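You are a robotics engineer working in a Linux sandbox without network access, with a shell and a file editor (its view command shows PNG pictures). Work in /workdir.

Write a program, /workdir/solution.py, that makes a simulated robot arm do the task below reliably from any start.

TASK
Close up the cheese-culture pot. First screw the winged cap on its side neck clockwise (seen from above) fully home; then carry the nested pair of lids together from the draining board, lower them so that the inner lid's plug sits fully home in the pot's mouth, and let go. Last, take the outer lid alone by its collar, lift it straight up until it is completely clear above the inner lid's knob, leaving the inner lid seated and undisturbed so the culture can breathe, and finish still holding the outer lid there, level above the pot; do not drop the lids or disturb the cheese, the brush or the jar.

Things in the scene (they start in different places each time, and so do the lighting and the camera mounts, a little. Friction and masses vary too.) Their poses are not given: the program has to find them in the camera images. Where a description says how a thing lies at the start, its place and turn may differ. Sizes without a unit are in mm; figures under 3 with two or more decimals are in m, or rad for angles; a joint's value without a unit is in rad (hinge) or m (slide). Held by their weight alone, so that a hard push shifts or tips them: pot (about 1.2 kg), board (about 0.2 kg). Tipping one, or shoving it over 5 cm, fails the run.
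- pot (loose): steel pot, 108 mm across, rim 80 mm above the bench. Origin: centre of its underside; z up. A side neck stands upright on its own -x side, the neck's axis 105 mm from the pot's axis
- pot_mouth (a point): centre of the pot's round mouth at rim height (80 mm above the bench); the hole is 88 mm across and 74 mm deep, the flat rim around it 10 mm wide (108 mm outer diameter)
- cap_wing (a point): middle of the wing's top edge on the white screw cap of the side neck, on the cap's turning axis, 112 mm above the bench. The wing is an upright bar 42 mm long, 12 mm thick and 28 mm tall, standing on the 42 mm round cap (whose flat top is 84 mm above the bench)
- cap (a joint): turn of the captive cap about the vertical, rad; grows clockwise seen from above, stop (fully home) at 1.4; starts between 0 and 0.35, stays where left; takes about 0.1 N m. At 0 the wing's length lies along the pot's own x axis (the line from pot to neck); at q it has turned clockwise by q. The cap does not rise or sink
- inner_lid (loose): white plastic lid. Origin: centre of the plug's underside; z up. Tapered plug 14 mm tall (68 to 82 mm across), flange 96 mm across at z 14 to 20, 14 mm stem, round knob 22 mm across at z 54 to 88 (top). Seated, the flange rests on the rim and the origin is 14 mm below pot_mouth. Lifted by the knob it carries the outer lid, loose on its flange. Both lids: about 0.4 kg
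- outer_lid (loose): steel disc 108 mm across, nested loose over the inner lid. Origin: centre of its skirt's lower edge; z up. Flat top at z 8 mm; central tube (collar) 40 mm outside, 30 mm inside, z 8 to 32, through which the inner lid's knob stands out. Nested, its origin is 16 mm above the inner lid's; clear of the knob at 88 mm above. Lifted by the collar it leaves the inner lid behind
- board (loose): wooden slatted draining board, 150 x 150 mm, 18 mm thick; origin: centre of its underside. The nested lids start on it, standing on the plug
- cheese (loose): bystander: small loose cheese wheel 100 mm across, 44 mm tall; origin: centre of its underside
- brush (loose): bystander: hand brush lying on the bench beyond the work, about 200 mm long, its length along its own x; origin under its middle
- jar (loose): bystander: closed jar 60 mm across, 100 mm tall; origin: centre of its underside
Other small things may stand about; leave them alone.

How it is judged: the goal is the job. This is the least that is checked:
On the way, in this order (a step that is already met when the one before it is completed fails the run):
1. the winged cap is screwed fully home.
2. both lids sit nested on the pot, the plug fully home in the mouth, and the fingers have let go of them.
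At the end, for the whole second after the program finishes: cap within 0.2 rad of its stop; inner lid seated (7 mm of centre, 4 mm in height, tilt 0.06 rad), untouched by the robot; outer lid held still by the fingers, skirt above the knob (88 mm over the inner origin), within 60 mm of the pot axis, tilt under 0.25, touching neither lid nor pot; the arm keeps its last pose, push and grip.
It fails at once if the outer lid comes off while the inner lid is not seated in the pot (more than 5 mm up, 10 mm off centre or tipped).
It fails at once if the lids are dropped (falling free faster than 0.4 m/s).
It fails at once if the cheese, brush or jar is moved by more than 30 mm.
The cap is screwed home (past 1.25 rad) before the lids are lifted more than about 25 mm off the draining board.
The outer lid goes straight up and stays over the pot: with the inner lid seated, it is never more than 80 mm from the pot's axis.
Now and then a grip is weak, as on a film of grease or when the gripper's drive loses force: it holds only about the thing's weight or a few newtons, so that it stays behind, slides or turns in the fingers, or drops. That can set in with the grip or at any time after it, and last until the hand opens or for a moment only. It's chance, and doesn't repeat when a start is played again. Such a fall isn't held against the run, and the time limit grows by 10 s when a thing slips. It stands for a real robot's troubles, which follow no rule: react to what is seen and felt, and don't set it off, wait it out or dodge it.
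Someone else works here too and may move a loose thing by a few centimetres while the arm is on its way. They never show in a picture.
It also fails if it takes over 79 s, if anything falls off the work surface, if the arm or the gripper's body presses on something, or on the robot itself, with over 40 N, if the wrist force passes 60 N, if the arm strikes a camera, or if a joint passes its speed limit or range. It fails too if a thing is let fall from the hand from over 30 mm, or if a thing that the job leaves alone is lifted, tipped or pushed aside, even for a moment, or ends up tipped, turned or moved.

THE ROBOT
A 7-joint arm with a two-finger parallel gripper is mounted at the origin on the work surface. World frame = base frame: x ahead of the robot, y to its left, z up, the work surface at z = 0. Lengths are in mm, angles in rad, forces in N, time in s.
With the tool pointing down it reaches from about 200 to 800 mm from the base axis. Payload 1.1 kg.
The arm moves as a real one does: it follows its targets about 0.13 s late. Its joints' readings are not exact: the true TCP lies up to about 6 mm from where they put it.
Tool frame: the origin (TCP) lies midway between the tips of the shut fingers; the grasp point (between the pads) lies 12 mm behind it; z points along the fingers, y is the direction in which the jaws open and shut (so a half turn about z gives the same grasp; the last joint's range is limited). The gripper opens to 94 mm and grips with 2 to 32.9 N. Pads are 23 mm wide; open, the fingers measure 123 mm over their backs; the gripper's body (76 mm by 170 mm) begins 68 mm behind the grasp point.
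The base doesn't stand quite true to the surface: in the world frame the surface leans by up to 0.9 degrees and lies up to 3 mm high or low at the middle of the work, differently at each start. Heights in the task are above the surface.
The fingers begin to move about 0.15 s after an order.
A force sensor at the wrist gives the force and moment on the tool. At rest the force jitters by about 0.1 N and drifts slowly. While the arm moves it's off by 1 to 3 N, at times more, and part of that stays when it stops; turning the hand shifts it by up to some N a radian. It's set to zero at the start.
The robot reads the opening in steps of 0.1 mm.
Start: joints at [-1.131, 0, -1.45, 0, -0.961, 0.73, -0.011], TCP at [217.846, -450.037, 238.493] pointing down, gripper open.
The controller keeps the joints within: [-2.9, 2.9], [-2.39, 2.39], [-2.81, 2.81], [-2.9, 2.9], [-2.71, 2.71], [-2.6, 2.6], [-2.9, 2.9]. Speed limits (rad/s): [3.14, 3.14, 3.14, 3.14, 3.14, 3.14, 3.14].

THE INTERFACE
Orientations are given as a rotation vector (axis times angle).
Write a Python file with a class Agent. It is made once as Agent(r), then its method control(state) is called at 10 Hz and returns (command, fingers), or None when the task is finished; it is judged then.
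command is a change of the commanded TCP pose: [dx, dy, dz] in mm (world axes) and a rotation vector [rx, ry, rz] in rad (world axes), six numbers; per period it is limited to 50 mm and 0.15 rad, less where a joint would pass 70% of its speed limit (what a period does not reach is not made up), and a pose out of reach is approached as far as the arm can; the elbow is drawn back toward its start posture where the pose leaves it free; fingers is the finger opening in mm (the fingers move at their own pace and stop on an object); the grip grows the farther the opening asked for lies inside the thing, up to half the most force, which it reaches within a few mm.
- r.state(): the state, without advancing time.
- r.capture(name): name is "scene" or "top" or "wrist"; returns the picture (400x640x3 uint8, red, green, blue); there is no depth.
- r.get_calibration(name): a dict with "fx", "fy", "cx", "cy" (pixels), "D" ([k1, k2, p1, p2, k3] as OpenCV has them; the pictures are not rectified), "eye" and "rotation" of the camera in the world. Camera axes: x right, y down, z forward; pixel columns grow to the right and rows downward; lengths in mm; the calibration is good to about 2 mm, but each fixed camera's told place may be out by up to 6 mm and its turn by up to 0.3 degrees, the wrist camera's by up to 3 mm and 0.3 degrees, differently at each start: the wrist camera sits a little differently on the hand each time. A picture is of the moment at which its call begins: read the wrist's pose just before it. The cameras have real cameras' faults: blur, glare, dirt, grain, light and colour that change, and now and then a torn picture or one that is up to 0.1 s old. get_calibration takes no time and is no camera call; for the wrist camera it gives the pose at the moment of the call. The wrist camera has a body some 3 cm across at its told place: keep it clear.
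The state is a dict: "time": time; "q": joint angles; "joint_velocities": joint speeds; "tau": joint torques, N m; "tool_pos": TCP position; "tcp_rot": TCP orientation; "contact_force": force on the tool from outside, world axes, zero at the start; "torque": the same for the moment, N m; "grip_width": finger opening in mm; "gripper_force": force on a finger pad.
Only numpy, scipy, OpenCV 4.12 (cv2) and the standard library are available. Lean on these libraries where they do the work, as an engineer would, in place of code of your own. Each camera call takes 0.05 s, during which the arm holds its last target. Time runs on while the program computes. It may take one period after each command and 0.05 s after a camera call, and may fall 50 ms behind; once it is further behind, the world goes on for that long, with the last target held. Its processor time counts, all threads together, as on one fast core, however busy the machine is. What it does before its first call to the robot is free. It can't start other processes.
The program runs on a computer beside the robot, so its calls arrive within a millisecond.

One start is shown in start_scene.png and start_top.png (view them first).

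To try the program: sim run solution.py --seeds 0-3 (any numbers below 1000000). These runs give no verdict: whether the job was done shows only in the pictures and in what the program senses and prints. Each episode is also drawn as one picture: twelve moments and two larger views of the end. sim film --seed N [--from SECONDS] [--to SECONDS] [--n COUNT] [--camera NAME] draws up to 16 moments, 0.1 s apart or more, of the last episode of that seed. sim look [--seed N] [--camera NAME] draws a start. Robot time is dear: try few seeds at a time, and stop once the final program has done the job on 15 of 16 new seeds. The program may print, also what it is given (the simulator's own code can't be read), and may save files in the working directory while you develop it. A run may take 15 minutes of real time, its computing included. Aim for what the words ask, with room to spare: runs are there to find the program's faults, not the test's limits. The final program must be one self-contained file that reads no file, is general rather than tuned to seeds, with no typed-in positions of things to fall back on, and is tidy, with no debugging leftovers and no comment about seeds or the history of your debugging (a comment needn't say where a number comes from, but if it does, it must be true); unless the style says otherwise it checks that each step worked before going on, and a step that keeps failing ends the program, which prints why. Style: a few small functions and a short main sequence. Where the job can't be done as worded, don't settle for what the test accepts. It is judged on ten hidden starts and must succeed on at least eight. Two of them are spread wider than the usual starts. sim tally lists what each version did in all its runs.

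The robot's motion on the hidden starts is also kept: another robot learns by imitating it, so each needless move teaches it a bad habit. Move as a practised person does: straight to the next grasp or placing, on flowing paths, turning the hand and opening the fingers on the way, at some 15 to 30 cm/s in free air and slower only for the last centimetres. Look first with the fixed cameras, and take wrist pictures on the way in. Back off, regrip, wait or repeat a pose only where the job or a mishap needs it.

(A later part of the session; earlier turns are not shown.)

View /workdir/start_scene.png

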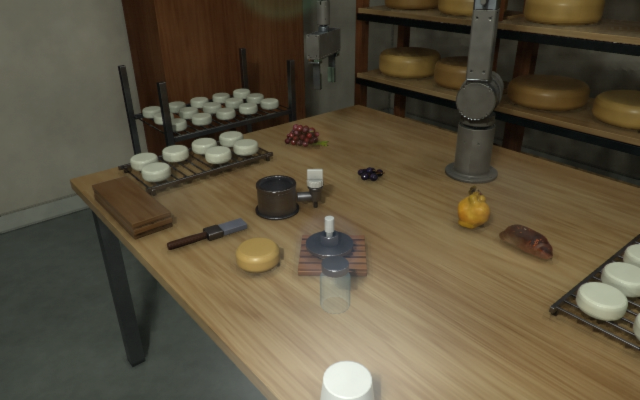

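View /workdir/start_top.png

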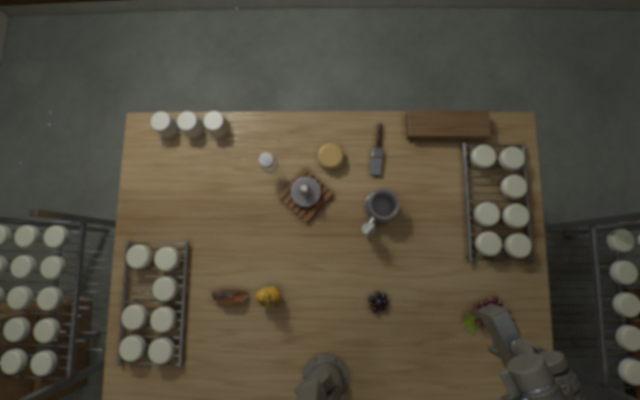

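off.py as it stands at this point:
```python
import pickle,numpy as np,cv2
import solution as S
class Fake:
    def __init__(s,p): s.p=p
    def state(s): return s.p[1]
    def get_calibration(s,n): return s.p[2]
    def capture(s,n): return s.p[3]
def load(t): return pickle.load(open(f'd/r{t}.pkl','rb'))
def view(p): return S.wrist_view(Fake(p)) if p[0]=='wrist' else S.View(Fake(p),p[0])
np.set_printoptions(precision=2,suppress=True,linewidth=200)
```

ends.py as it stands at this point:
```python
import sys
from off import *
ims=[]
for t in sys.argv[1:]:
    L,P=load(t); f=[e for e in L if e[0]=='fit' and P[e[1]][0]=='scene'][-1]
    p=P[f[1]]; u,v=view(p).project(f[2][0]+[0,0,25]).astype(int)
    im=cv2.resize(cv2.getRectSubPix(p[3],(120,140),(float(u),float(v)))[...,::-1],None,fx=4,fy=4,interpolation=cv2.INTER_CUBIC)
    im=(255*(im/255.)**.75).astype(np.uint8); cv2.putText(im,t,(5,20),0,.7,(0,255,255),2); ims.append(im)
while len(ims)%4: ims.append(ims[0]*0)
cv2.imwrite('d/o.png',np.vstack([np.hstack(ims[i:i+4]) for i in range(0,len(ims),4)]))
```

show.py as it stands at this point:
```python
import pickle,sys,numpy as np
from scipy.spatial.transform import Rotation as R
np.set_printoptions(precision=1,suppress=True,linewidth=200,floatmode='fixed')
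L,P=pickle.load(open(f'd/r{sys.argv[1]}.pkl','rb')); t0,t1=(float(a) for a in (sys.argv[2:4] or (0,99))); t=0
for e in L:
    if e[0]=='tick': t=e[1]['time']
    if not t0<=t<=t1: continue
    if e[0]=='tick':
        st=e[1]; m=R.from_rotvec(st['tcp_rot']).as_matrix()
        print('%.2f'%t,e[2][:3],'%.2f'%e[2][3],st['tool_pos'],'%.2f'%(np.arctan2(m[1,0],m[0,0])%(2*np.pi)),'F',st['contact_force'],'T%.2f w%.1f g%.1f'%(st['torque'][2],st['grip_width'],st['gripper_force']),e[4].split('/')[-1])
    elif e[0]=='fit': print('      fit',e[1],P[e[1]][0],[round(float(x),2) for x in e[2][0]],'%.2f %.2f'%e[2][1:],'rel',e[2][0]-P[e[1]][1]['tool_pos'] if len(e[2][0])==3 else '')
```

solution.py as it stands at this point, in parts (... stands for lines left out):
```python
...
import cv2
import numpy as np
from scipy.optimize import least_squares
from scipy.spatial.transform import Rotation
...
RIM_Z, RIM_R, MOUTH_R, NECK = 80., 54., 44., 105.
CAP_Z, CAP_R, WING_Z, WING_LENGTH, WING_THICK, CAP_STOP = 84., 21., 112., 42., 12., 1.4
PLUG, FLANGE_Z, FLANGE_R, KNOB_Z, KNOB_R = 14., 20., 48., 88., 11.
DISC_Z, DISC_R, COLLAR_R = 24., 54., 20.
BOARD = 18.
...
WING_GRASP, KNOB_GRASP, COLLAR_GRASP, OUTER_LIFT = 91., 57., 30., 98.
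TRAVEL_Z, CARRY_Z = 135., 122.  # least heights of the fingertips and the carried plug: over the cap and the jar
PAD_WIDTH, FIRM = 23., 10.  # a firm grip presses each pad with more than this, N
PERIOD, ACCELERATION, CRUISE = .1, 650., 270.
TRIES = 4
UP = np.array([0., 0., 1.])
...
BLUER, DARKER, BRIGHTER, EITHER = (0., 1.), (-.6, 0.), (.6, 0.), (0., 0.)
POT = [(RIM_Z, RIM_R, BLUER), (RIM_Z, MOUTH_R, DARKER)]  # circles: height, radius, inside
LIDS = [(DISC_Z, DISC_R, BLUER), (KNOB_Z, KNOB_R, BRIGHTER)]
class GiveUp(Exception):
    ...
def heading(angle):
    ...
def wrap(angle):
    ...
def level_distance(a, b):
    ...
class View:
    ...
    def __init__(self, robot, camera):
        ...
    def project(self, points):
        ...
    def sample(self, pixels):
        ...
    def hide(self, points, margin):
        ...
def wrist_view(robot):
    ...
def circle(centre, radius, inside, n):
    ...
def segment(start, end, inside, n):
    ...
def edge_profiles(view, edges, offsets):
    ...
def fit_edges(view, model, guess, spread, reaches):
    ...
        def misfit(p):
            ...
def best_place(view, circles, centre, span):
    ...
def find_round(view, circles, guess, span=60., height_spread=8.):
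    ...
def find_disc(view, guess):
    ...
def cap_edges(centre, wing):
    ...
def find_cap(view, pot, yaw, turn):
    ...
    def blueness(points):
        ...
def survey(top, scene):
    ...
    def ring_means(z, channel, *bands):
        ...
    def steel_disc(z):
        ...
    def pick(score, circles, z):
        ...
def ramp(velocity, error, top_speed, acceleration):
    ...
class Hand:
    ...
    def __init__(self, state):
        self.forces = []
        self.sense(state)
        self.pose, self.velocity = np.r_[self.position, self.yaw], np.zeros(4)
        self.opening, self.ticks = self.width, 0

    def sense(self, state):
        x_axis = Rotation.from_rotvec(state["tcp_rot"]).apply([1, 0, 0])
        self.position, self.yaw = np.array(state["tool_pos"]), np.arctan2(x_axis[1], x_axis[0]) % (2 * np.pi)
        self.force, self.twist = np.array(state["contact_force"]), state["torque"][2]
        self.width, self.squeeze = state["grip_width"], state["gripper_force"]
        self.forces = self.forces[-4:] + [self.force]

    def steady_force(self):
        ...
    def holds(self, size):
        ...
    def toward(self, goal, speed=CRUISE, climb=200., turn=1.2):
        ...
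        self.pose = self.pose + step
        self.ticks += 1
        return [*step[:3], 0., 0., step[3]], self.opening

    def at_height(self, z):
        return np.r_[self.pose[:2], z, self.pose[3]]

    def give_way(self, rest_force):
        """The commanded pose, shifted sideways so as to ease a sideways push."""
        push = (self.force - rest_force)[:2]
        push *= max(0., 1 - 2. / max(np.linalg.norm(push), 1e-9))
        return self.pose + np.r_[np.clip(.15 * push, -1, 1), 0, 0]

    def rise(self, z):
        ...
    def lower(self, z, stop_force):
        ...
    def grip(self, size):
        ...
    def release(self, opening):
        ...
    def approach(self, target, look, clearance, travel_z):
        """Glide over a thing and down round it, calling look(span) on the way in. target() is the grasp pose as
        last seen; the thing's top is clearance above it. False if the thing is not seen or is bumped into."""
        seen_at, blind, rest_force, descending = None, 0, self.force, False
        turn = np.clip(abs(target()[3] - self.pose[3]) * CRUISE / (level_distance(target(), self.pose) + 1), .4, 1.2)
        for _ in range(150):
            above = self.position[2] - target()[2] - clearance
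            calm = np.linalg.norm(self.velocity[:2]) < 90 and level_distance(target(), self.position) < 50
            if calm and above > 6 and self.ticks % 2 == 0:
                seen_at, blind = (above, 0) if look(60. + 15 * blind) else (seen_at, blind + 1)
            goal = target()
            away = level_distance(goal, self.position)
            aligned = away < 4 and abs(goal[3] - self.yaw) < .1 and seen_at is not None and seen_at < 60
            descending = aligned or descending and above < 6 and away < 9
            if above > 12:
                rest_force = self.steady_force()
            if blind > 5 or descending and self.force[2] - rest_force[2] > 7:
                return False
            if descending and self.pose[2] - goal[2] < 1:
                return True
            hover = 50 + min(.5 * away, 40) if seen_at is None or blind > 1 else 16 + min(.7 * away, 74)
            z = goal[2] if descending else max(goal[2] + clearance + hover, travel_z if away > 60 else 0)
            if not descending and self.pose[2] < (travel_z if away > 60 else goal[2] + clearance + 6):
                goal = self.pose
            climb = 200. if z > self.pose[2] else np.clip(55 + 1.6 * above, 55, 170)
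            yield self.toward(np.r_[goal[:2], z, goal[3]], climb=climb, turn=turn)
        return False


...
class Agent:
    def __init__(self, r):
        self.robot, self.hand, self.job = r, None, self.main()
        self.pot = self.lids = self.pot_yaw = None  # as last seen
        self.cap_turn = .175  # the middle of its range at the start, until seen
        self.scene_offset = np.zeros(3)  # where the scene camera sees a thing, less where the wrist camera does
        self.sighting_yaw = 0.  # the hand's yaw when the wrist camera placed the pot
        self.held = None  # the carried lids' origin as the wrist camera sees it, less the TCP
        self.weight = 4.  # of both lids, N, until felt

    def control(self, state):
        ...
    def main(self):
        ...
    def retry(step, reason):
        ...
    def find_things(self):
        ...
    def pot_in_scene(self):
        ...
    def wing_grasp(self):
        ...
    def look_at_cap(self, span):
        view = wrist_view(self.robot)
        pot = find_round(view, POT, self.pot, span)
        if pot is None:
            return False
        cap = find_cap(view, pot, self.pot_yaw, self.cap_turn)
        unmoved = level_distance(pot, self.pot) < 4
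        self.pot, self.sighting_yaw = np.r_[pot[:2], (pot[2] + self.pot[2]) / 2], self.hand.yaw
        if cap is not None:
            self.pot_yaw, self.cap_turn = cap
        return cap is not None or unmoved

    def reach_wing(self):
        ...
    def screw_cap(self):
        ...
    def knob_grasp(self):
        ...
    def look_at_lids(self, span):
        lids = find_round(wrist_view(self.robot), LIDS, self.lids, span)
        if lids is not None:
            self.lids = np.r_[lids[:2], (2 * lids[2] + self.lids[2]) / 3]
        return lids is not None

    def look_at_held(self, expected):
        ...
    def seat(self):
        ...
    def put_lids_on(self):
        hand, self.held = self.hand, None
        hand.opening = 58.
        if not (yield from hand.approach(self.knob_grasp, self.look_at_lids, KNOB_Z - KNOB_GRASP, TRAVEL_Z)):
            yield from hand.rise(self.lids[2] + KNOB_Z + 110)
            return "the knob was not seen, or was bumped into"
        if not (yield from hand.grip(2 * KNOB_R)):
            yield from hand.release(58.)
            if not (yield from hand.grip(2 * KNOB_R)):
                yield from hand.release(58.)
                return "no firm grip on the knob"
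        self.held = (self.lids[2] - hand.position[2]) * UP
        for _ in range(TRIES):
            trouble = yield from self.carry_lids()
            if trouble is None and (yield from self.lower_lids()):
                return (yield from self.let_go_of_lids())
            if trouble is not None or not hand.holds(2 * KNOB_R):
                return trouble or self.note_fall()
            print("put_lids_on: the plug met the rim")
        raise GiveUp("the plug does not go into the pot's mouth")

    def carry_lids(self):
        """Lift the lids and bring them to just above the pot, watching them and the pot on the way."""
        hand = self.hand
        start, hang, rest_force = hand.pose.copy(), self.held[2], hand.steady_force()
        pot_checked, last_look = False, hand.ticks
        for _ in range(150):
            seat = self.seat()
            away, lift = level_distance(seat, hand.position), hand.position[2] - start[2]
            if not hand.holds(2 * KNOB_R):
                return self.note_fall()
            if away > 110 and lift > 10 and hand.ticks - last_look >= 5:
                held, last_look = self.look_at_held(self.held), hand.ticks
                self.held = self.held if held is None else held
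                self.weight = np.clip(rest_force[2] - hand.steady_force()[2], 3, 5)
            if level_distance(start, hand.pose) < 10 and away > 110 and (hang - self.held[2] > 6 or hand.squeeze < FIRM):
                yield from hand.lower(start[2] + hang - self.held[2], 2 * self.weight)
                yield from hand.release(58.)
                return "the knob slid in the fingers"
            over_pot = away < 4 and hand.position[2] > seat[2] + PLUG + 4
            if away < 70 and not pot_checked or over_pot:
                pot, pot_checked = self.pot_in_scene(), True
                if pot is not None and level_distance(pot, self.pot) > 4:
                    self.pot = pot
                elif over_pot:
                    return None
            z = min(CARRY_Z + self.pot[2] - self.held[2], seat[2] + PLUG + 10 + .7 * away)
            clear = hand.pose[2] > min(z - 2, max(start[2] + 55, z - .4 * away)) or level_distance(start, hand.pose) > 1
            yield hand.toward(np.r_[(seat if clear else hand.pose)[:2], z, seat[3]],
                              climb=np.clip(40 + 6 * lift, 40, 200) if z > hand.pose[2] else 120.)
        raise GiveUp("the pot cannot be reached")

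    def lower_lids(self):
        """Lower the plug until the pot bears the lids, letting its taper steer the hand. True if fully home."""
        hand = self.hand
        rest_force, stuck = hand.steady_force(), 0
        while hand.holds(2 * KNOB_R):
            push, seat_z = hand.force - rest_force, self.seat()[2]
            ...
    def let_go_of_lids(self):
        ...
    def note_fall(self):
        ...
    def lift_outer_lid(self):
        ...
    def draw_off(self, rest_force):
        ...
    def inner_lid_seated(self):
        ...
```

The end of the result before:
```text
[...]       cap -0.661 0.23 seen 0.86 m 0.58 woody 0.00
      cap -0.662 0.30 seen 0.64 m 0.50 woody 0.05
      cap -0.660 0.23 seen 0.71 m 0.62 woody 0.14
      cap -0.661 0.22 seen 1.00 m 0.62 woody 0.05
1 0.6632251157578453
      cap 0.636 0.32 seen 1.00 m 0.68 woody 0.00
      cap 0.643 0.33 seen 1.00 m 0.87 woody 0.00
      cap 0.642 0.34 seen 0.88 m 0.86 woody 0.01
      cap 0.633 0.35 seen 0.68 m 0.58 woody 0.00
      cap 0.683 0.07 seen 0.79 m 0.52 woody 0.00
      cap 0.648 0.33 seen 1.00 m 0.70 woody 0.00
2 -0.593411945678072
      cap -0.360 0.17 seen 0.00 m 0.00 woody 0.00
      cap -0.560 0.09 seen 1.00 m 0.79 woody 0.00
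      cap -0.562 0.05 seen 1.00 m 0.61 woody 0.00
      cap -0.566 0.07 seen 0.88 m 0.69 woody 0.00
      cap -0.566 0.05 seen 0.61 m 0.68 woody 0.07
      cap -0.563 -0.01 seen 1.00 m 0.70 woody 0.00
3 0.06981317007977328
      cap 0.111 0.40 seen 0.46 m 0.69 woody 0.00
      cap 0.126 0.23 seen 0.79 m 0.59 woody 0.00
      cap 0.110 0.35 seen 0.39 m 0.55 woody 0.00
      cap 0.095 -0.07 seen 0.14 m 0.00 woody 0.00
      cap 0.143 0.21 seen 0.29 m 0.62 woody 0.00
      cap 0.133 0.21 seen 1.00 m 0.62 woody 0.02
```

```bash
cd /workdir; python3 - <<'E'
import re
s=open('solution.py').read()
s=re.sub(r'    print\("      cap.*\n','',s)
s=s.replace('''    def give_way(self''','''    def allow_for_age(self, seen, known):
        """A picture may be one period old, which shifts what it shows along the hand's last motion.
        Of the places that would explain it, this is the one nearest to what was known."""
        motion = self.position - self.previous
        age = np.clip((seen - known) @ motion / (motion @ motion + 1e-9), 0, 1)
        return seen - age * motion * [1, 1, 0]

    def give_way(self''')
s=s.replace('''        self.forces = []
''','''        self.forces, self.position = [], np.array(state["tool_pos"])
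''')
s=s.replace('''        x_axis = Rot''','''        self.previous = self.position
        x_axis = Rot''')
s=s.replace('''        unmoved = level_distance(pot, self.pot) < 4
        self.pot, self.sighting_yaw = np.r_[pot[:2], (pot[2] + self.pot[2]) / 2], self.hand.yaw
        if cap is not None:
            self.pot_yaw, self.cap_turn = cap
        return cap is not None or unmoved
''','''        pot = self.hand.allow_for_age(pot, self.pot)
        if level_distance(pot, self.pot) > 8:
            self.cap_sightings = []
        self.pot, self.sighting_yaw = np.r_[pot[:2], (pot[2] + self.pot[2]) / 2], self.hand.yaw
        if cap is not None:
            self.cap_sightings.append(cap)
            self.pot_yaw, self.cap_turn = np.median(self.cap_sightings, axis=0)
        return bool(self.cap_sightings)
''')
s=s.replace('''        self.scene_offset = np.zeros(3)  #''','''        self.cap_sightings = []  # (pot's yaw, cap's turn) since the pot last moved
        self.scene_offset = np.zeros(3)  #''')
s=s.replace('''            self.lids = np.r_[lids[:2], (2 * lids[2] + self.lids[2]) / 3]''','''            self.lids = np.r_[self.hand.allow_for_age(lids, self.lids)[:2], (2 * lids[2] + self.lids[2]) / 3]''')
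s=s.replace('''            if not descending and self.pose[2] < (travel''','''            if seen_at is not None and blind < 2 and above > 8:
                z = min(z, max(self.pose[2], goal[2] + clearance + 10))
            if not descending and self.pose[2] < (travel''')
s=s.replace("level_distance(pot, self.pot) > 4:\n                    self.pot = pot","level_distance(pot, self.pot) > (8 if over_pot else 4):\n                    self.pot = pot")
open('solution.py','w').write(s)
E
cat > summ.py <<'E'
import sys
from off import *
np.set_printoptions(precision=1,floatmode='fixed')
for t in sys.argv[1:]:
    L,P=load(t); T=[e for e in L if e[0]=='tick']
    ph=[];cur=''
    for e in L:
        if e[0]=='tick': cur=e[4]
        elif e[0]=='fit': ph.append((cur,P[e[1]][0],e[2],P[e[1]][1]))
    fz=lambda k:max([np.linalg.norm(e[1]['contact_force']) for e in T if k(e[4])] or [0])
    pots=[f[2][0] for f in ph[2:] if f[1]=='wrist' and len(f[2][0])==3 and f[3]['time']<[e[1]['time'] for e in T if 'screw' in e[4]][0]]
    caps=[round(float(f[2][0][0]),3) for f in ph if len(f[2][0])==2 and f[2][1]>.6]
    held=[f[2][0]-f[3]['tool_pos'] for f in ph if 'carry' in f[0] and f[1]=='wrist']
    g=[e for e in T if 'put_lids_on/grip' in e[4]][-1]; lids=[f[2][0] for f in ph if 'put_lids_on/approach' in f[0]]
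    c=[e for e in T if 'let_go' in e[4]]
    print(t,'T %.1f'%T[-1][1]['time'],'caps',caps,'Fcap %.1f Fseat %.1f Fcol %.1f'%(fz(lambda n:'screw' in n),fz(lambda n:'let_go' in n or 'lower_lids' in n),fz(lambda n:'outer' in n)))
    print('   potz',np.array(pots)[:,2],'lidz',np.array(lids)[:,2]-g[1]['tool_pos'][2],'heldz',np.array(held)[:,2],'xy',np.mean(held,0)[:2])
    print('   scene',[f[2][0][:2] for f in ph if f[1]=='scene' and f[0]!=''])
    if c: print('   contact hang %.1f'%(np.median(np.array(pots)[:,2])+66-c[-3][1]['tool_pos'][2]),'discs',[(f[2][0]-f[3]['tool_pos'],round(f[2][2]/f[2][1],2)) for f in ph if f[1]=='wrist' and ('let_go' in f[0] or 'outer' in f[0])].__repr__().replace('array','').replace('np.float64',''),'w',T[-1][1]['grip_width'],
       'W %.1f w %.1f'%(g[1]['contact_force'][2]-np.median([e[1]['contact_force'][2] for e in T if 'carry' in e[4]]),[e for e in T if 'outer_lid/grip' in e[4]][0][1]['contact_force'][2]-np.median([e[1]['contact_force'][2] for e in T if 'draw' in e[4]])))
E
cat > go.sh <<'E'
cat solution.py devtail.py $2 > dev.py; sim run dev.py --seeds $1 | grep -v drawn | tee d/last.txt; T=$(grep -o 'log .*' d/last.txt | cut -d' ' -f2); python3 summ.py $T | sed 's/array//g'; python3 ends.py $T
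E
bash go.sh 3-10
```

View /workdir/d/o.png

```text
seed 3: ran (22.2 s)
  peaks (forces smoothed over 0.04 s; joint_speed as a share of its limit): {'wrist_N': 55.13, 'joint_speed': 0.42}; upsets: ['pot was moved 25 mm at 2.1 s']
  printed:
    lift_outer_lid: the collar slid in the fingers
    lift_outer_lid: no firm grip on the collar
    lift_outer_lid: no firm grip on the collar
    lift_outer_lid: no firm grip on the collar
    Giving up: the outer lid cannot be lifted clear
    log 4183_52
seed 4: ran (18.5 s)
  peaks (forces smoothed over 0.04 s; joint_speed as a share of its limit): {'wrist_N': 8.12, 'joint_speed': 0.42}
  printed:
    Done.
    log 4244_98
seed 5: ran (19.1 s)
  peaks (forces smoothed over 0.04 s; joint_speed as a share of its limit): {'wrist_N': 6.96, 'joint_speed': 0.42}
  printed:
    Done.
    log 4227_40
seed 6: ran (17.55 s)
  peaks (forces smoothed over 0.04 s; joint_speed as a share of its limit): {'wrist_N': 6.93, 'joint_speed': 0.42}
  printed:
    Done.
    log 4627_174
seed 7: ran (18.65 s)
  peaks (forces smoothed over 0.04 s; joint_speed as a share of its limit): {'wrist_N': 4.67, 'joint_speed': 0.42}
  printed:
    Done.
    log 4006_243
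seed 8: ran (19.15 s)
  peaks (forces smoothed over 0.04 s; joint_speed as a share of its limit): {'wrist_N': 5.8, 'joint_speed': 0.42}; upsets: ['pot was moved 16 mm at 2.3 s']
  printed:
    Done.
    log 4508_99
seed 9: ran (18.35 s)
  peaks (forces smoothed over 0.04 s; joint_speed as a share of its limit): {'wrist_N': 8.74, 'joint_speed': 0.42}; upsets: ['pot was moved 22 mm at 1.8 s']
  printed:
    Done.
    log 4353_59
seed 10: ran (16.65 s)
  peaks (forces smoothed over 0.04 s; joint_speed as a share of its limit): {'wrist_N': 8.11, 'joint_speed': 0.42}
  printed:
    Done.
    log 4620_168
8 run
4183_52 T 20.9 caps [0.135, 0.128, 0.126, 0.121] Fcap 5.0 Fseat 4.1 Fcol 55.8
   potz [-1.1 -1.4 -0.3  0.5  0.6  0.3] lidz [-54.9 -55.5 -64.9 -56.5] heldz [-58.7 -59.9 -60.9 -60.1] xy [0.4 2.2]
   scene [([576.5, 133.1]), ([577.1, 133.1]), ([577.2, 132.7]), ([576.2, 131.9])]
   contact hang -60.6 discs [(([ -0.3,   1.9, -57.3]), (0.81)), (([ -0.2,   2.0, -45.6]), (0.69))] w 53.193000000000005 W 5.2 w 0.5
4244_98 T 17.1 caps [-0.567, -0.568, -0.585] Fcap 8.4 Fseat 6.0 Fcol 2.3
   potz [1.4 1.0 1.5 1.3] lidz [-56.4 -55.4 -57.0 -58.1] heldz [-58.7 -59.6 -58.9 -59.2] xy [0.7 1.4]
   scene [([ 599.1, -254.5]), ([ 598.3, -255.2]), ([ 596.6, -254.1]), ([ 599.2, -255.8]), ([ 603.6, -249.0])]
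   contact hang -60.9 discs [(([ -1.5,   0.8, -58.4]), (0.85)), (([ -0.4,   1.0, -33.2]), (0.6)), (([  1.0,   1.8, -31.0]), (1.0))] w 38.913000000000004 W 4.7 w 1.7
4227_40 T 17.7 caps [-0.279, -0.281, -0.28] Fcap 3.2 Fseat 6.8 Fcol 2.0
   potz [ 1.1  1.2  1.2 -0.7] lidz [-57.3 -58.6 -57.9] heldz [-59.6 -61.7 -61.8] xy [-0.1  1.5]
   scene [([440.6, 209.0]), ([442.7, 207.1]), ([444.1, 202.6]), ([444.6, 201.2]), ([446.5, 206.2])]
   contact hang -61.8 discs [(([ -1.9,   1.8, -60.8]), (0.91)), (([ -0.0,   2.3, -30.0]), (1.0)), (([  0.1,   2.2, -30.2]), (0.98))] w 39.984 W 2.4 w 1.4
4627_174 T 16.1 caps [-0.162, -0.171, -0.172] Fcap 3.2 Fseat 6.6 Fcol 2.4
   potz [4.9 4.7 4.2] lidz [-56.6 -56.6 -57.6] heldz [-60.9 -61.5 -60.9] xy [-0.8  1.5]
   scene [([ 655.1, -202.9]), ([ 655.0, -203.1]), ([ 654.3, -203.4]), ([ 655.3, -204.7]), ([ 663.0, -196.1])]
   contact hang -62.3 discs [(([ -1.6,   2.0, -60.6]), (0.72)), (([ -1.6,   0.9, -34.0]), (0.79)), (([ -1.4,   1.1, -33.3]), (0.92))] w 39.151 W 3.3 w 1.2
4006_243 T 17.2 caps [-0.36, -0.364] Fcap 2.6 Fseat 4.4 Fcol 2.3
   potz [5.3 5.5 5.1] lidz [-56.2 -57.1 -57.9] heldz [-60.8 -62.0 -61.6] xy [1.0 2.1]
   scene [([625.8, 138.3]), ([626.4, 137.7]), ([626.3, 137.8]), ([626.0, 137.3]), ([631.2, 143.2])]
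   contact hang -62.6 discs [(([ -0.4,   1.9, -60.9]), (0.88)), (([  1.5,   2.5, -31.6]), (0.98)), (([  1.2,   1.8, -33.0]), (0.85))] w 39.984 W 2.6 w 1.6
4508_99 T 17.8 caps [0.414, 0.404, 0.406, 0.408, 0.406] Fcap 5.7 Fseat 4.3 Fcol 1.8
   potz [-0.4  2.2 -2.2 -0.6 -0.1 -0.4] lidz [-56.4 -56.9 -57.9] heldz [-59.4 -61.5 -61.5 -61.5] xy [0.0 1.7]
   scene [([ 694.0, -207.3]), ([ 694.8, -208.5]), ([ 693.7, -209.5]), ([ 693.8, -210.1]), ([ 699.5, -200.7])]
   contact hang -64.5 discs [(([ -0.2,   1.2, -60.6]), (0.89)), (([  0.2,   1.6, -29.9]), (0.98)), (([  0.3,   1.6, -30.2]), (0.98))] w 39.269999999999996 W 3.9 w 1.3
4353_59 T 16.9 caps [-0.16, -0.176] Fcap 4.3 Fseat 8.5 Fcol 2.6
   potz [2.0 3.5 2.7 1.7] lidz [-57.2 -57.2 -57.8] heldz [-58.4 -59.6 -59.2 -59.6] xy [-0.9  1.7]
   scene [([ 481.7, -221.8]), ([ 481.4, -223.2]), ([ 481.7, -224.8]), ([ 484.3, -224.3]), ([ 486.5, -214.9])]
   contact hang -61.5 discs [(([ -1.8,   1.6, -57.4]), (0.87)), (([ -1.2,   1.9, -29.6]), (0.98)), (([ -1.1,   2.0, -30.0]), (1.0))] w 39.746 W 3.4 w 1.4
4620_168 T 15.2 caps [-0.472, -0.484, -0.487] Fcap 3.8 Fseat 8.4 Fcol 2.3
   potz [-0.3 -0.8 -0.5] lidz [-57.1 -57.3 -58.1] heldz [-60.0 -60.4 -58.9] xy [1.4 1.3]
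   scene [([ 585.6, -166.1]), ([ 585.3, -166.4]), ([ 583.1, -166.2]), ([ 586.9, -167.5]), ([ 590.5, -158.1])]
   contact hang -61.7 discs [(([  0.7,   1.4, -58.6]), (0.77)), (([  1.3,   0.6, -34.7]), (0.74)), (([ -2.2,  -0.2, -65.9]), (0.49))] w 38.913000000000004 W 0.9 w 1.7
```

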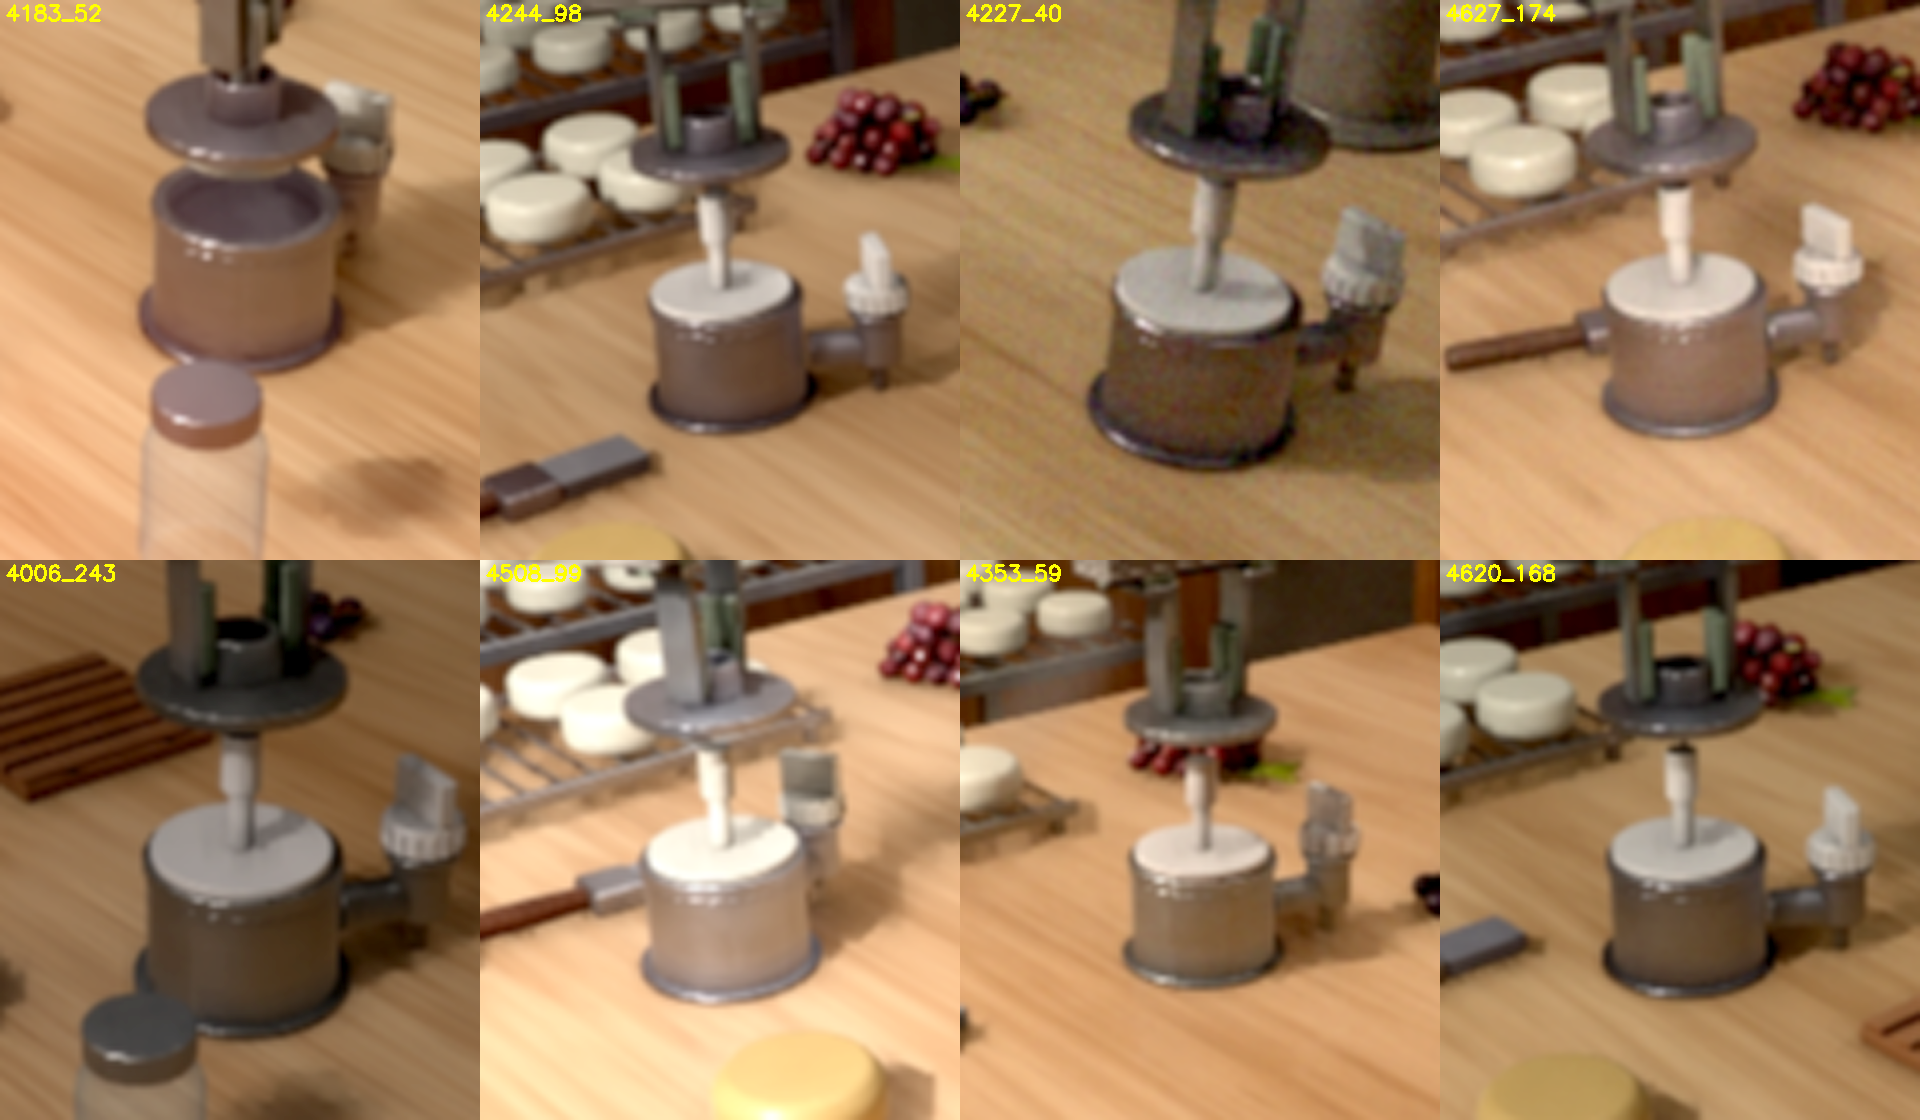

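```bash
cd /workdir; python3 show.py 4183_52 13.5 21; sim film --seed 3 --from 15.6 --to 19.5 --n 12 --camera wrist
```

```text
13.55 [573.1 127.4 153.6] 1.85 [575.2 125.5 174.2] 1.85 F [ 0.1  0.3 -3.7] T-0.01 w21.7 g16.4 lower_lids
13.70 [573.1 127.4 147.6] 1.85 [574.3 127.3 163.0] 1.85 F [-0.5 -0.2 -3.7] T-0.00 w21.7 g16.4 lower_lids
13.80 [573.1 127.4 141.6] 1.85 [574.1 127.3 156.9] 1.85 F [-0.3 -0.3 -3.0] T-0.00 w21.7 g16.4 lower_lids
13.90 [573.1 127.4 136.3] 1.85 [573.8 127.2 150.5] 1.85 F [-0.1 -0.2 -3.8] T-0.01 w21.7 g16.4 lower_lids
14.00 [573.1 127.4 132.8] 1.85 [573.4 127.2 144.1] 1.85 F [-0.3  0.2 -3.5] T0.01 w21.7 g16.4 lower_lids
14.10 [573.1 127.4 130.6] 1.85 [573.2 127.1 138.4] 1.85 F [-0.4  0.1 -3.8] T0.00 w21.7 g16.4 lower_lids
14.20 [573.1 127.4 129.1] 1.85 [573.1 127.1 134.4] 1.85 F [-0.0  0.0 -4.1] T-0.01 w21.7 g16.4 lower_lids
14.30 [573.1 127.4 127.8] 1.85 [573.2 127.1 131.9] 1.85 F [ 0.2 -0.0 -3.8] T0.00 w21.7 g16.4 lower_lids
14.40 [573.1 127.4 126.5] 1.85 [573.3 127.1 130.4] 1.85 F [ 0.1 -0.3 -3.7] T0.00 w21.7 g16.4 lower_lids
14.50 [573.1 127.4 125.2] 1.85 [573.4 127.1 129.1] 1.85 F [-0.0 -0.0 -3.7] T-0.00 w21.7 g16.4 lower_lids
14.60 [573.1 127.4 123.9] 1.85 [573.3 127.1 127.7] 1.85 F [-0.3 -0.2 -3.6] T-0.00 w21.7 g16.4 lower_lids
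14.70 [573.1 127.4 123.9] 1.85 [573.3 127.1 126.6] 1.85 F [-1.3 -0.5  0.4] T-0.01 w21.7 g16.4 release
14.80 [573.1 127.4 123.9] 1.85 [573.6 127.2 126.5] 1.85 F [-2.3 -0.7  2.7] T0.01 w21.7 g16.5 release
14.90 [573.1 127.4 123.9] 1.85 [574.1 127.3 126.1] 1.85 F [-0.4 -0.2 -0.2] T0.00 w26.1 g0.0 release
      fit 20 wrist [573.77, 129.2, 67.94] 0.58 0.47 rel [ -0.3   1.9 -57.3]
15.00 [573.1 127.4 117.4] 1.85 [574.0 127.3 125.2] 1.85 F [-0.3 -0.1 -0.4] T0.00 w43.7 g0.0 lower
15.15 [573.1 127.4 111.1] 1.85 [573.7 127.2 124.3] 1.85 F [ 0.0 -0.0  0.5] T0.00 w62.7 g0.0 lower
15.25 [573.1 127.4 106.6] 1.85 [573.8 127.2 119.8] 1.85 F [-0.3 -0.1  0.0] T-0.00 w63.9 g0.0 lower
15.35 [573.1 127.4 102.1] 1.85 [573.2 127.1 113.2] 1.85 F [ 0.1  0.1 -0.5] T0.01 w64.0 g0.0 lower
15.45 [573.1 127.4  97.6] 1.85 [572.9 127.0 107.8] 1.85 F [-0.3 -0.3 -0.2] T-0.00 w64.0 g0.0 lower
15.55 [573.1 127.4  96.5] 1.85 [573.1 127.1 103.5] 1.85 F [ 0.3 -0.1 -0.5] T-0.01 w64.0 g0.0 lower
15.65 [573.1 127.4  96.5] 1.85 [573.1 127.1  99.5] 1.85 F [0.6 0.2 0.0] T0.00 w64.0 g0.0 grip
15.75 [573.1 127.4  96.5] 1.85 [572.9 127.0  97.4] 1.85 F [ 0.4 -0.2 -0.3] T-0.01 w64.0 g0.0 grip
15.85 [573.1 127.4  96.5] 1.85 [573.2 127.1  97.2] 1.85 F [ 0.3 -0.2 -0.1] T-0.01 w59.6 g0.0 grip
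15.95 [573.1 127.4  96.5] 1.85 [573.3 127.1  97.2] 1.85 F [ 0.7 -0.1 -0.6] T-0.02 w41.9 g1.3 grip
16.05 [573.1 127.4  96.5] 1.85 [573.4 127.1  97.2] 1.85 F [ 0.3 -0.3 -0.7] T-0.01 w40.0 g16.4 grip
16.15 [573.1 127.4  98.0] 1.85 [573.4 127.1  97.2] 1.85 F [ 0.3 -0.2 -0.6] T-0.02 w40.0 g16.4 draw_off
16.25 [573.1 127.4  99.5] 1.85 [573.4 127.1  97.2] 1.85 F [ 0.1 -0.0 -0.0] T-0.00 w40.2 g10.3 draw_off
16.35 [573.1 127.4 101.0] 1.85 [573.4 127.1  97.2] 1.85 F [ 0.2  0.0 -0.1] T0.00 w40.2 g10.2 draw_off
16.45 [573.1 127.4 102.5] 1.85 [573.2 127.1  97.2] 1.85 F [ 0.6 -0.1 -0.2] T-0.00 w40.2 g10.2 draw_off
16.55 [573.1 127.4 104.0] 1.85 [572.4 126.9  97.3] 1.85 F [ 0.6 -0.1  0.1] T0.00 w40.2 g10.2 draw_off
16.65 [573.1 127.4 105.5] 1.85 [571.4 126.7  97.6] 1.85 F [-0.2  0.0 -0.4] T0.00 w40.1 g10.2 draw_off
16.75 [573.1 127.4 107.0] 1.85 [571.7 126.8  99.5] 1.85 F [ 0.4 -0.5 -0.5] T-0.04 w39.0 g10.1 draw_off
16.85 [573.1 127.4 108.5] 1.85 [571.8 126.8 102.5] 1.85 F [-0.1  0.0 -1.8] T0.02 w38.9 g10.2 draw_off
16.95 [573.1 127.4 111.5] 1.85 [572.4 126.9 105.4] 1.85 F [-0.3  0.3 -1.1] T0.00 w38.9 g10.2 draw_off
17.05 [573.1 127.4 116.5] 1.85 [572.7 127.0 108.1] 1.85 F [-0.0  0.2 -0.9] T0.00 w38.8 g10.2 draw_off
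      fit 21 wrist [572.62, 128.98, 65.79] 0.58 0.40 rel [ -0.2   2.0 -45.6]
17.15 [573.1 127.4 111.7] 1.85 [572.8 127.0 111.4] 1.85 F [ 0.1  0.2 -1.4] T0.01 w38.6 g10.2 lower
17.30 [573.1 127.4 107.1] 1.85 [574.0 127.3 117.0] 1.85 F [ 0.5 -0.2  0.2] T-0.00 w31.7 g0.0 lower
17.40 [573.1 127.4 102.6] 1.85 [574.0 127.3 116.9] 1.85 F [-0.7 -0.3 -0.8] T0.00 w31.1 g0.0 lower
17.50 [573.1 127.4  98.1] 1.85 [575.5 127.6 116.2] 1.85 F [-0.1 -0.3 -0.3] T-0.01 w31.1 g0.0 lower
17.60 [573.1 127.4 103.3] 1.85 [575.6 127.6 114.3] 1.85 F [-4.8 -0.9 24.1] T0.01 w31.1 g12.3 lower
17.70 [573.1 127.4 103.3] 1.85 [575.6 127.6 114.3] 1.85 F [-6.1 -1.2 29.4] T0.01 w31.1 g15.1 release
17.80 [573.1 127.4 103.3] 1.85 [575.6 127.6 114.3] 1.85 F [-6.2 -1.2 29.5] T0.01 w31.1 g15.1 release
17.90 [573.1 127.4 103.3] 1.85 [577.6 128.1 114.5] 1.85 F [ 0.7  2.2 23.8] T-0.05 w35.5 g11.9 release
18.00 [573.1 127.4  98.8] 1.85 [581.7 128.9 115.0] 1.85 F [ 5.5  1.4 19.7] T-0.02 w53.1 g9.5 lower
18.10 [573.1 127.4  96.5] 1.85 [582.8 129.2 115.2] 1.85 F [ 6.7  1.7 19.3] T-0.03 w62.6 g9.3 lower
18.20 [573.1 127.4  96.5] 1.85 [583.3 129.3 115.2] 1.85 F [ 4.4  1.5 22.2] T-0.03 w63.8 g10.7 grip
18.30 [573.1 127.4  96.5] 1.85 [583.4 129.3 115.1] 1.85 F [ 2.6  1.5 30.2] T-0.04 w63.9 g14.9 grip
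18.40 [572.1 126.9  96.5] 1.85 [581.6 128.8 114.8] 1.85 F [-8.2 -2.7 37.2] T0.03 w59.6 g19.1 grip
18.50 [571.1 126.2  96.5] 1.85 [577.4 127.5 114.2] 1.85 F [-13.4  -3.7  47.4] T0.04 w42.0 g25.8 grip
18.60 [570.1 125.4  96.5] 1.85 [577.2 127.4 114.1] 1.85 F [-14.5  -4.0  53.7] T0.06 w32.5 g28.5 grip
18.70 [569.1 124.8  96.5] 1.85 [576.7 127.3 114.2] 1.85 F [-10.6  -3.5  50.3] T0.05 w31.3 g26.5 grip
18.80 [569.1 124.8  96.5] 1.85 [576.6 127.3 114.2] 1.85 F [-8.6 -3.2 49.2] T0.05 w31.2 g25.5 release
18.90 [569.1 124.8  96.5] 1.85 [576.6 127.3 114.3] 1.85 F [-6.9 -2.7 48.0] T0.03 w31.1 g24.5 release
19.00 [569.1 124.8  96.5] 1.85 [578.6 127.8 114.5] 1.85 F [-0.6  1.1 44.5] T-0.01 w35.5 g22.2 release
19.10 [570.1 125.6  96.5] 1.85 [585.5 129.3 115.5] 1.85 F [ 8.9  3.3 36.8] T-0.05 w53.1 g17.6 grip
19.20 [571.1 126.3  96.5] 1.85 [586.4 129.4 115.7] 1.85 F [ 9.6  2.5 39.3] T-0.03 w62.6 g18.8 grip
19.30 [571.9 126.4  96.5] 1.85 [584.8 129.0 115.4] 1.85 F [ 0.0 -1.3 41.3] T0.04 w59.4 g20.5 grip
19.40 [571.3 126.1  96.5] 1.85 [576.8 126.8 114.3] 1.85 F [-12.6  -5.8  47.8] T0.07 w42.0 g24.9 grip
19.50 [570.5 125.9  96.5] 1.85 [575.0 126.4 114.2] 1.85 F [-13.9  -4.3  50.5] T0.04 w32.5 g26.9 grip
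19.60 [569.8 125.8  96.5] 1.85 [575.0 126.4 114.2] 1.85 F [-13.8  -4.1  50.5] T0.05 w31.3 g26.8 grip
19.70 [569.8 125.8  96.5] 1.85 [574.9 126.4 114.1] 1.85 F [-13.2  -4.0  50.7] T0.05 w31.2 g26.9 release
19.80 [569.8 125.8  96.5] 1.85 [574.9 126.4 114.2] 1.85 F [-13.0  -4.0  50.5] T0.03 w31.2 g26.8 release
19.90 [569.8 125.8  96.5] 1.85 [576.9 126.9 114.4] 1.85 F [-3.1  0.7 46.8] T-0.00 w35.6 g23.4 release
20.00 [570.8 126.8  96.5] 1.85 [584.7 128.7 115.4] 1.85 F [ 7.8  6.1 38.4] T-0.10 w53.2 g18.1 grip
20.10 [571.8 127.7  96.5] 1.85 [586.2 128.9 115.7] 1.85 F [ 9.4  2.6 37.9] T-0.04 w62.6 g18.1 grip
20.20 [572.8 128.0  96.5] 1.85 [584.4 128.4 115.4] 1.85 F [-1.0 -1.6 40.2] T0.06 w59.4 g20.1 grip
20.30 [572.8 127.9  96.5] 1.85 [576.4 126.2 114.2] 1.85 F [-14.1  -5.8  52.5] T0.08 w42.0 g27.4 grip
20.40 [572.8 127.9  96.5] 1.85 [575.0 125.9 114.1] 1.85 F [-14.0  -3.7  50.9] T0.03 w32.5 g27.1 grip
20.50 [572.8 127.9  96.5] 1.85 [575.2 126.0 114.1] 1.85 F [-14.2  -3.5  50.7] T0.04 w31.3 g27.0 grip
20.60 [572.8 127.9  96.5] 1.85 [575.2 126.0 114.1] 1.85 F [-14.3  -3.6  50.7] T0.04 w31.2 g27.1 release
20.70 [572.8 127.9  96.5] 1.85 [575.2 126.0 114.1] 1.85 F [-14.4  -3.6  50.9] T0.05 w31.2 g27.1 release
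20.80 [572.8 127.9  96.5] 1.85 [577.3 126.5 114.4] 1.85 F [-3.2  0.4 41.9] T0.01 w35.6 g21.3 release
20.90 [572.8 127.9  96.5] 1.85 [585.2 128.5 115.3] 1.85 F [ 7.5  5.8 36.4] T-0.09 w53.2 g17.2 
picture: /workdir/pics/part_0_3.png
```

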